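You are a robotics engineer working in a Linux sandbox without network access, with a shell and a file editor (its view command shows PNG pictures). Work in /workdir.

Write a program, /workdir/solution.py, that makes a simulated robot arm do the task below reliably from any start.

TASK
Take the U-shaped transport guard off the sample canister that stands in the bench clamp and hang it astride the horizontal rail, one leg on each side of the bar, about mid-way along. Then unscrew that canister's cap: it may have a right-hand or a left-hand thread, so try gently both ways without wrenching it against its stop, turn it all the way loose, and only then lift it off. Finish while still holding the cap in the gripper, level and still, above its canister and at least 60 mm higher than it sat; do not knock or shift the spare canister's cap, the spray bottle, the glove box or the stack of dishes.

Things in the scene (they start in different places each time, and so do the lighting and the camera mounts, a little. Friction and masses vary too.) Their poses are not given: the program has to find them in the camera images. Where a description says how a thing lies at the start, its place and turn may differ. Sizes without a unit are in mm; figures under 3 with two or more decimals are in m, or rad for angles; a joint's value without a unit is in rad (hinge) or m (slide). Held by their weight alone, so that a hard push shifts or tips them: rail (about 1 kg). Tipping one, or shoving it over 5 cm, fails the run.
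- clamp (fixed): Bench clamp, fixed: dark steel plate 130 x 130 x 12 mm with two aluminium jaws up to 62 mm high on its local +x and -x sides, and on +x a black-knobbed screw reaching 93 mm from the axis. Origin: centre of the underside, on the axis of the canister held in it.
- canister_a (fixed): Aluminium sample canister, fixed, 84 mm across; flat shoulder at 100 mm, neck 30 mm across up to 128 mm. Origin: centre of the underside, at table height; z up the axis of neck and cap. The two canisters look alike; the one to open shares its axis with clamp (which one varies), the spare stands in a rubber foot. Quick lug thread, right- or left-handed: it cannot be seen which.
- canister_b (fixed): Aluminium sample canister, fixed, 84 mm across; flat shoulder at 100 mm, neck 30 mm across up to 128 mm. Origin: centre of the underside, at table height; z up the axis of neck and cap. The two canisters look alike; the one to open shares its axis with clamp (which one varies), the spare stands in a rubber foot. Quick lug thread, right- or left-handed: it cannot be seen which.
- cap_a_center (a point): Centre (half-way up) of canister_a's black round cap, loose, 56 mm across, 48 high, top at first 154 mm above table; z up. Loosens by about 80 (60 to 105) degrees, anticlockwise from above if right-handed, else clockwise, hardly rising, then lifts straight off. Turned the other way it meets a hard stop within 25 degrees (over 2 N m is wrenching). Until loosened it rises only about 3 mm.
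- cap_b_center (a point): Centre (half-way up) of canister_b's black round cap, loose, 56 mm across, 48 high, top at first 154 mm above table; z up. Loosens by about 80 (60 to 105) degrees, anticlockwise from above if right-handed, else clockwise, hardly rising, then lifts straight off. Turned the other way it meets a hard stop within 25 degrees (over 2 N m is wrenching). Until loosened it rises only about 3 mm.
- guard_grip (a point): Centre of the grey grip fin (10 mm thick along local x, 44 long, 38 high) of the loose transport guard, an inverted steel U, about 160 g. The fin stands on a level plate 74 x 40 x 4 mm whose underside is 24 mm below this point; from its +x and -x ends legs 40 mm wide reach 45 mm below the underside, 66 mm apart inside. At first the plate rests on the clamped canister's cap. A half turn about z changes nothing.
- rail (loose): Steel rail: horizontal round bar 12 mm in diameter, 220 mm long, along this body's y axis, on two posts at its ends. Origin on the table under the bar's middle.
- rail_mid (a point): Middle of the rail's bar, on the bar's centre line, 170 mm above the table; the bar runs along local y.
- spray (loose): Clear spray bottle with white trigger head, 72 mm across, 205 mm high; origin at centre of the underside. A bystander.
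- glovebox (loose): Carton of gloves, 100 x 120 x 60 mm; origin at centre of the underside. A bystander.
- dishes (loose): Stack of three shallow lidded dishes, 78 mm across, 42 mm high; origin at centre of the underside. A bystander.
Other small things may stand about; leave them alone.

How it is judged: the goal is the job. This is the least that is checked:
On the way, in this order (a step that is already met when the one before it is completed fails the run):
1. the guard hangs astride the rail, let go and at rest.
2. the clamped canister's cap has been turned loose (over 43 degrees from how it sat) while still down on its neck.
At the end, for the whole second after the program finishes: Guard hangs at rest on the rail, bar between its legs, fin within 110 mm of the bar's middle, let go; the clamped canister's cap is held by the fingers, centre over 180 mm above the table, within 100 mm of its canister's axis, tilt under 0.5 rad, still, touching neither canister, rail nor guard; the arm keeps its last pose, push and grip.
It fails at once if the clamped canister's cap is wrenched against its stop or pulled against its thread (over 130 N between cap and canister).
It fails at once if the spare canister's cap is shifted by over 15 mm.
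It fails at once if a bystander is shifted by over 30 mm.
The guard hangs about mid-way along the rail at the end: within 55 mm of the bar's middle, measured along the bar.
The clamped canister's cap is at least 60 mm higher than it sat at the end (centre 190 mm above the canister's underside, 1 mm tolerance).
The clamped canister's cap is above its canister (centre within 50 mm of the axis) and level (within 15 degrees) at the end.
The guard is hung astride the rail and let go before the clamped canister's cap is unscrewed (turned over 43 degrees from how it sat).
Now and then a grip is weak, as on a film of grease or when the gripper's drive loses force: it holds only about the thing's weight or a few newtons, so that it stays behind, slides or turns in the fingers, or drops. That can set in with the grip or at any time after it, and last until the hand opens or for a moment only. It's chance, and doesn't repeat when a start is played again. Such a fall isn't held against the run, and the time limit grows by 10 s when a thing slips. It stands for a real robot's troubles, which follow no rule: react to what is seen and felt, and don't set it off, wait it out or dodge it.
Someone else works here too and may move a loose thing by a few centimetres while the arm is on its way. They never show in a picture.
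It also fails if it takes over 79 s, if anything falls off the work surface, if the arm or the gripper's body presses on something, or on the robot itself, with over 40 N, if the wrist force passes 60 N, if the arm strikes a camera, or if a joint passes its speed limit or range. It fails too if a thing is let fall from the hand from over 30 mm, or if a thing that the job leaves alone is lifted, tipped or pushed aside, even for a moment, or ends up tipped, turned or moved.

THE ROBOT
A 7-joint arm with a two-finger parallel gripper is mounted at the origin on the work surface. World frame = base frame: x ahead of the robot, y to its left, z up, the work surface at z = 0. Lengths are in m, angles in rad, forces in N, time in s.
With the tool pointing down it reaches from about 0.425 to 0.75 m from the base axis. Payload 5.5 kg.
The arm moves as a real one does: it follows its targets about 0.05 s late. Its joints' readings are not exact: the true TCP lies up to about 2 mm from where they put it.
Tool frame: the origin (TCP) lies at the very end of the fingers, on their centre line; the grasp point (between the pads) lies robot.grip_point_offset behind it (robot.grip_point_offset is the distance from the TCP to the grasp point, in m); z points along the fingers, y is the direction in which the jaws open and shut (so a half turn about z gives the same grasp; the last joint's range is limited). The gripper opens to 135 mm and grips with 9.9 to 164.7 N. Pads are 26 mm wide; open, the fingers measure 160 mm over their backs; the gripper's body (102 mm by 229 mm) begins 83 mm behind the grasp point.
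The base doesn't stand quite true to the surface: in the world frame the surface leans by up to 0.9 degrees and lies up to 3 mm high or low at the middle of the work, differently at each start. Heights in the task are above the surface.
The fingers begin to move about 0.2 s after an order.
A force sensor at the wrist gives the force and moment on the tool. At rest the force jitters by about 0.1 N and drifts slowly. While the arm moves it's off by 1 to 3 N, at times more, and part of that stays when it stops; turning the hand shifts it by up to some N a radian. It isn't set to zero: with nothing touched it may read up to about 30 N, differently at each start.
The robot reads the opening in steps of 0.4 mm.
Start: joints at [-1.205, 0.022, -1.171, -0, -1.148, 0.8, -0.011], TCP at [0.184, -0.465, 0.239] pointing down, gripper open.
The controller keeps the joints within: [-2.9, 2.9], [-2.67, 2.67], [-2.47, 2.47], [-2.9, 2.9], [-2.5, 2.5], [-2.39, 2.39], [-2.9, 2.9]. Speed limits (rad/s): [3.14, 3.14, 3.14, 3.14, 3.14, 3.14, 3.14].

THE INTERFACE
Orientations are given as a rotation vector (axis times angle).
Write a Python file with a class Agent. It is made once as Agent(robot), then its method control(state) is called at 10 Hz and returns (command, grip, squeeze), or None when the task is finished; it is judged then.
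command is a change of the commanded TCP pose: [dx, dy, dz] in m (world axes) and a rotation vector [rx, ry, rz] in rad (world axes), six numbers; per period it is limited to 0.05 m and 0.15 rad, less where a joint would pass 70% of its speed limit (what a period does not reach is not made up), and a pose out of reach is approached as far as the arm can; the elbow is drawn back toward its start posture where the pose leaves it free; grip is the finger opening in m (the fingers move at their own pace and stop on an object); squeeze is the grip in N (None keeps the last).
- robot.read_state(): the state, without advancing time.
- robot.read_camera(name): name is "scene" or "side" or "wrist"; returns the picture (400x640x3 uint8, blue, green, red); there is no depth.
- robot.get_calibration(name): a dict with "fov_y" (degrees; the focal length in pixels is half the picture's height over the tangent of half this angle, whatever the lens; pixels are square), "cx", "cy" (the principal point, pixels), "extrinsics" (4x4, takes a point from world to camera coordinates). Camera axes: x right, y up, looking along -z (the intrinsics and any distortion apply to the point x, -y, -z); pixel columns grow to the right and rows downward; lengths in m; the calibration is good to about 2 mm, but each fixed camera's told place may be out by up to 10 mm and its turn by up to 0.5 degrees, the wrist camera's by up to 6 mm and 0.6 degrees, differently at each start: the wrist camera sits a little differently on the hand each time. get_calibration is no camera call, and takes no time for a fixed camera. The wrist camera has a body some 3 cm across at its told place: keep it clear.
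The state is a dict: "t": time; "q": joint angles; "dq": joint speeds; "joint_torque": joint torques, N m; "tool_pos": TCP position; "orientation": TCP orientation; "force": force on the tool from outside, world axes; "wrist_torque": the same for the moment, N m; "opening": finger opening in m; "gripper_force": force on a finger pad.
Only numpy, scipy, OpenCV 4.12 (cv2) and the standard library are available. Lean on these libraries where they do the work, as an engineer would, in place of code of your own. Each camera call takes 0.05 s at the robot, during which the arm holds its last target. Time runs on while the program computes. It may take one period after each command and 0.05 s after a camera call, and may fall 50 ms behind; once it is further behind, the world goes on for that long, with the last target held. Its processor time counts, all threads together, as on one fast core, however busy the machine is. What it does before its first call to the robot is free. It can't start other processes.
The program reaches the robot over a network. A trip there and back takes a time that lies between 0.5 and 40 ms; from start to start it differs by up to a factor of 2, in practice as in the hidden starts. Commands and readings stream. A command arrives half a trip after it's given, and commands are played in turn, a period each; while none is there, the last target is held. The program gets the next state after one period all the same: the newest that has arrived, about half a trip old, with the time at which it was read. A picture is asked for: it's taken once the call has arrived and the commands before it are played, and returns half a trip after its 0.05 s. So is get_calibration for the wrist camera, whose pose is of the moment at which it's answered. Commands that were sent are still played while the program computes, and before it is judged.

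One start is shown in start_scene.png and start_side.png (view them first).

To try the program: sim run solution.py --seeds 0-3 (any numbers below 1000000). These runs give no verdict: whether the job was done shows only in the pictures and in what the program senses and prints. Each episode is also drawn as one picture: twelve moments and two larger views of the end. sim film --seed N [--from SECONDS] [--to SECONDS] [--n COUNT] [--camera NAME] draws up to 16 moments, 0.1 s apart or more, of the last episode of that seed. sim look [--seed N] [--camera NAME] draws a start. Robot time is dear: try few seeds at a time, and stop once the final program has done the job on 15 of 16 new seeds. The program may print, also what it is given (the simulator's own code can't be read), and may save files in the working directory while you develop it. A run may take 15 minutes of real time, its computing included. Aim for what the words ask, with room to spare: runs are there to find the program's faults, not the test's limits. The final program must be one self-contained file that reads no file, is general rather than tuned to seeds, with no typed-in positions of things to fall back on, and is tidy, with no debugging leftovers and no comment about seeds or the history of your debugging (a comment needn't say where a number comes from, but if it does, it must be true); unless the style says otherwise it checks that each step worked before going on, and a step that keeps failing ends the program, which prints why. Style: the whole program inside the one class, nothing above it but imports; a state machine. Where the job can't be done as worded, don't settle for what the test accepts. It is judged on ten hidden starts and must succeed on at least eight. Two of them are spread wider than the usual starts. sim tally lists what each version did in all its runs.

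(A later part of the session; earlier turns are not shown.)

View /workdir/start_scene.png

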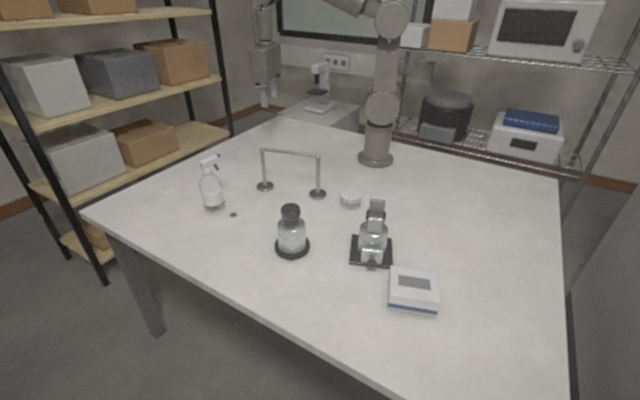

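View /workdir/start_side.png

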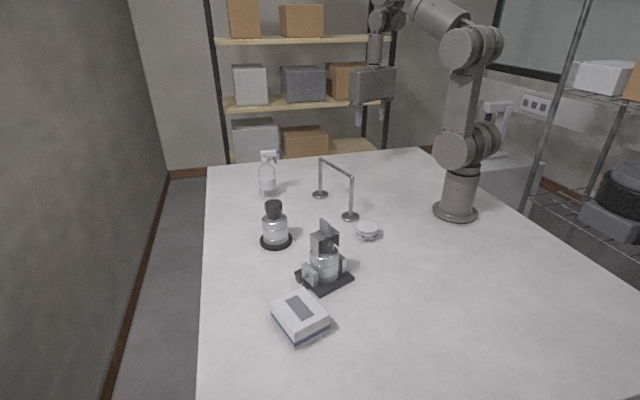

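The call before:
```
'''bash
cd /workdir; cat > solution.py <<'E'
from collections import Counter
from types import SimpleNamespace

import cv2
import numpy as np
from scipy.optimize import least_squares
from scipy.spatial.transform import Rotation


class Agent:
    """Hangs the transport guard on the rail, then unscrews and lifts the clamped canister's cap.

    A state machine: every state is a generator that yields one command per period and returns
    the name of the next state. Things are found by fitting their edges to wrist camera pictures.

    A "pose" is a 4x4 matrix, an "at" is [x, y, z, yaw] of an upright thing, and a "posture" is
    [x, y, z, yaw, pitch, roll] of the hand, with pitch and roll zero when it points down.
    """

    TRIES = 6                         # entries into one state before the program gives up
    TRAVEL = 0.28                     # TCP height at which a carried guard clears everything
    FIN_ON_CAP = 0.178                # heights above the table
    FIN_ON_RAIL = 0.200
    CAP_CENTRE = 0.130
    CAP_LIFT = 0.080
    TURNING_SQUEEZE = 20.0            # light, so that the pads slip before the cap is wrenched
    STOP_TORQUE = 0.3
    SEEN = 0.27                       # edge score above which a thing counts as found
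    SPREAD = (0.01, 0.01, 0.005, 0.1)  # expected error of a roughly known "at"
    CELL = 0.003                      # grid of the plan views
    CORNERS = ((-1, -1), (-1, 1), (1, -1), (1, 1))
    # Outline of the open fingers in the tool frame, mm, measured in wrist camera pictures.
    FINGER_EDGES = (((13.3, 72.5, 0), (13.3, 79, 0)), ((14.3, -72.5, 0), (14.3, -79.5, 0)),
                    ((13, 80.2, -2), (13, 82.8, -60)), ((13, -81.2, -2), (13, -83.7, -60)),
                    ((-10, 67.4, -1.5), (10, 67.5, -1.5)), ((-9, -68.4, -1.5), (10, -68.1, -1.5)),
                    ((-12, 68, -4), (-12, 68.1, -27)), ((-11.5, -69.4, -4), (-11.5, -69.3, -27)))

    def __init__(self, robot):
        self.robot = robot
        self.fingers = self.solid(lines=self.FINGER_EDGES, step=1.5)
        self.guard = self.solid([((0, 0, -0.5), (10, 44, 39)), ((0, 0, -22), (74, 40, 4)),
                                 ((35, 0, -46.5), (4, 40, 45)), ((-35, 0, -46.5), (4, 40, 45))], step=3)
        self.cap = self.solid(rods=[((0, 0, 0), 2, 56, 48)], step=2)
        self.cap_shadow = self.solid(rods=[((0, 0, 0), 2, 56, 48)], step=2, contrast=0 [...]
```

View /workdir/m.png

```text
39818 [0.3719 0.2541 0.1719] [0.59  0.109 0.632 0.091 0.551 0.085] [0.596  0.118  0.0285] 1.7513226140000002
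   0.0 obst [ 0.647 -0.08 ] [0.365 0.028] [(array([ 0.659, -0.35 ]), 0.205), (array([ 0.743, -0.425]), 0.06)]
  options [(False, 0.004, 20), (False, 0.004, 20), (False, 0.004, 20)]
[ 0.6269  0.0876  0.0281  1.3916 -0.3484  0.0274]
  place [ 0.426   0.24    0.0237  1.3854 -0.3491 -0.    ]
  time 2.005349522
26983 [0.4529 0.3128 0.3366] [0.515 0.082 0.554 0.058 0.482 0.049] [0.515  0.082  0.0221] 1.8388159370000001
   0.0 obst [0.671 0.094] [0.377 0.037] [(array([ 0.644, -0.329]), 0.205), (array([ 0.725, -0.407]), 0.06)]
  options [(False, 0.004, 27), (False, 0.004, 2), (False, 0.004, 2)]
[0.4802 0.0579 0.0236 1.5641 0.0387 0.0113]
  place [ 0.328   0.3018  0.0226  2.3708 -0.     -0.    ]
  time 2.073861307
60549 [0.4366 0.2812 0.4941] [ 0.428 -0.053  0.473 -0.056  0.476  0.277] [0.458  0.247  0.0153] 1.5117807120000002
   0.0 obst [0.701 0.028] [ 0.35  -0.059] [(array([ 0.605, -0.368]), 0.205), (array([ 0.668, -0.449]), 0.06)]
  options []
  time 1.6544252759999996
34095 [0.4493 0.2596 0.4255] [0.407 0.217 0.383 0.178 0.446 0.193] [0.422  0.193  0.0251] 1.5589679000000007
   0.0 obst [0.701 0.016] [0.521 0.046] [(array([ 0.602, -0.374]), 0.205), (array([ 0.665, -0.458]), 0.06)]
  options [(False, 0.004, 23), (False, 0.004, 23), (False, 0.004, 38), (False, 0.004, 38)]
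[ 0.4528  0.1634  0.021   1.3961 -0.4016  0.0021]
  place [ 0.2989  0.3869  0.0202  1.7854 -0.3491 -0.    ]
  time 1.748118893
21411 [0.4142 0.2388 0.239 ] [ 0.407 -0.071  0.452 -0.065  0.404 -0.116] [ 0.413  -0.074   0.0205] 1.6950681619999983
   0.0 obst [ 0.719 -0.137] [0.38  0.019] [(array([ 0.635, -0.326]), 0.205), (array([ 0.713, -0.41 ]), 0.06)]
  options [(False, 0.01, 5)]
[ 0.3934 -0.0576  0.0138  2.4883 -0.0844 -0.0054]
  place [ 0.5619 -0.0393  0.0116  2.2562 -0.     -0.    ]
  time 1.8847256449999996
50174 [0.4929 0.4981 0.4369] [ 0.605  0.01   0.65   0.004  0.587 -0.032] [ 0.62   -0.002   0.0231] 1.6858485380000001
   0.0 obst [0.641 0.133] [ 0.38  -0.014] []
  options [(False, 0.004, 3), (False, 0.004, 3), (False, 0.004, 23), (False, 0.004, 23), (False, 0.004, 38), (False, 0.004, 38), (False, 0.004, 3), (False, 0.004, 3), (False, 0.004, 23), (False, 0.004, 23), (False, 0.004, 38), (False, 0.004, 38), (False, 0.004, 53), (False, 0.004, 53)]
[ 0.6635 -0.0097  0.0192  1.9883 -0.0445  0.0414]
  place [ 0.4846 -0.1761  0.0236  1.2708 -0.     -0.    ]
  time 1.9062255329999989
16348 [0.4242 0.2719 0.2857] [ 0.374 -0.047  0.332 -0.029  0.392 -0.005] [ 0.371  -0.044   0.0184] 1.6639114179999996
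   0.0 obst [ 0.662 -0.032] [0.359 0.046] [(array([ 0.629, -0.368]), 0.205), (array([ 0.701, -0.452]), 0.06)]
  options []
  time 1.8106765750000005
45229 [0.32   0.2167 0.1707] [0.476 0.124 0.587 0.265 0.437 0.1  ] [0.473  0.103  0.0487] 1.623300115000001
   0.0 obst [0.689 0.007] [ 0.359 -0.026] [(array([ 0.617, -0.368]), 0.205), (array([ 0.686, -0.449]), 0.06)]
  options [(True, 0.01, 49), (True, 0.01, 49)]
[ 0.4744  0.0975  0.0691  5.1716 -0.8622  0.0109]
  time 1.7874229680000013
```

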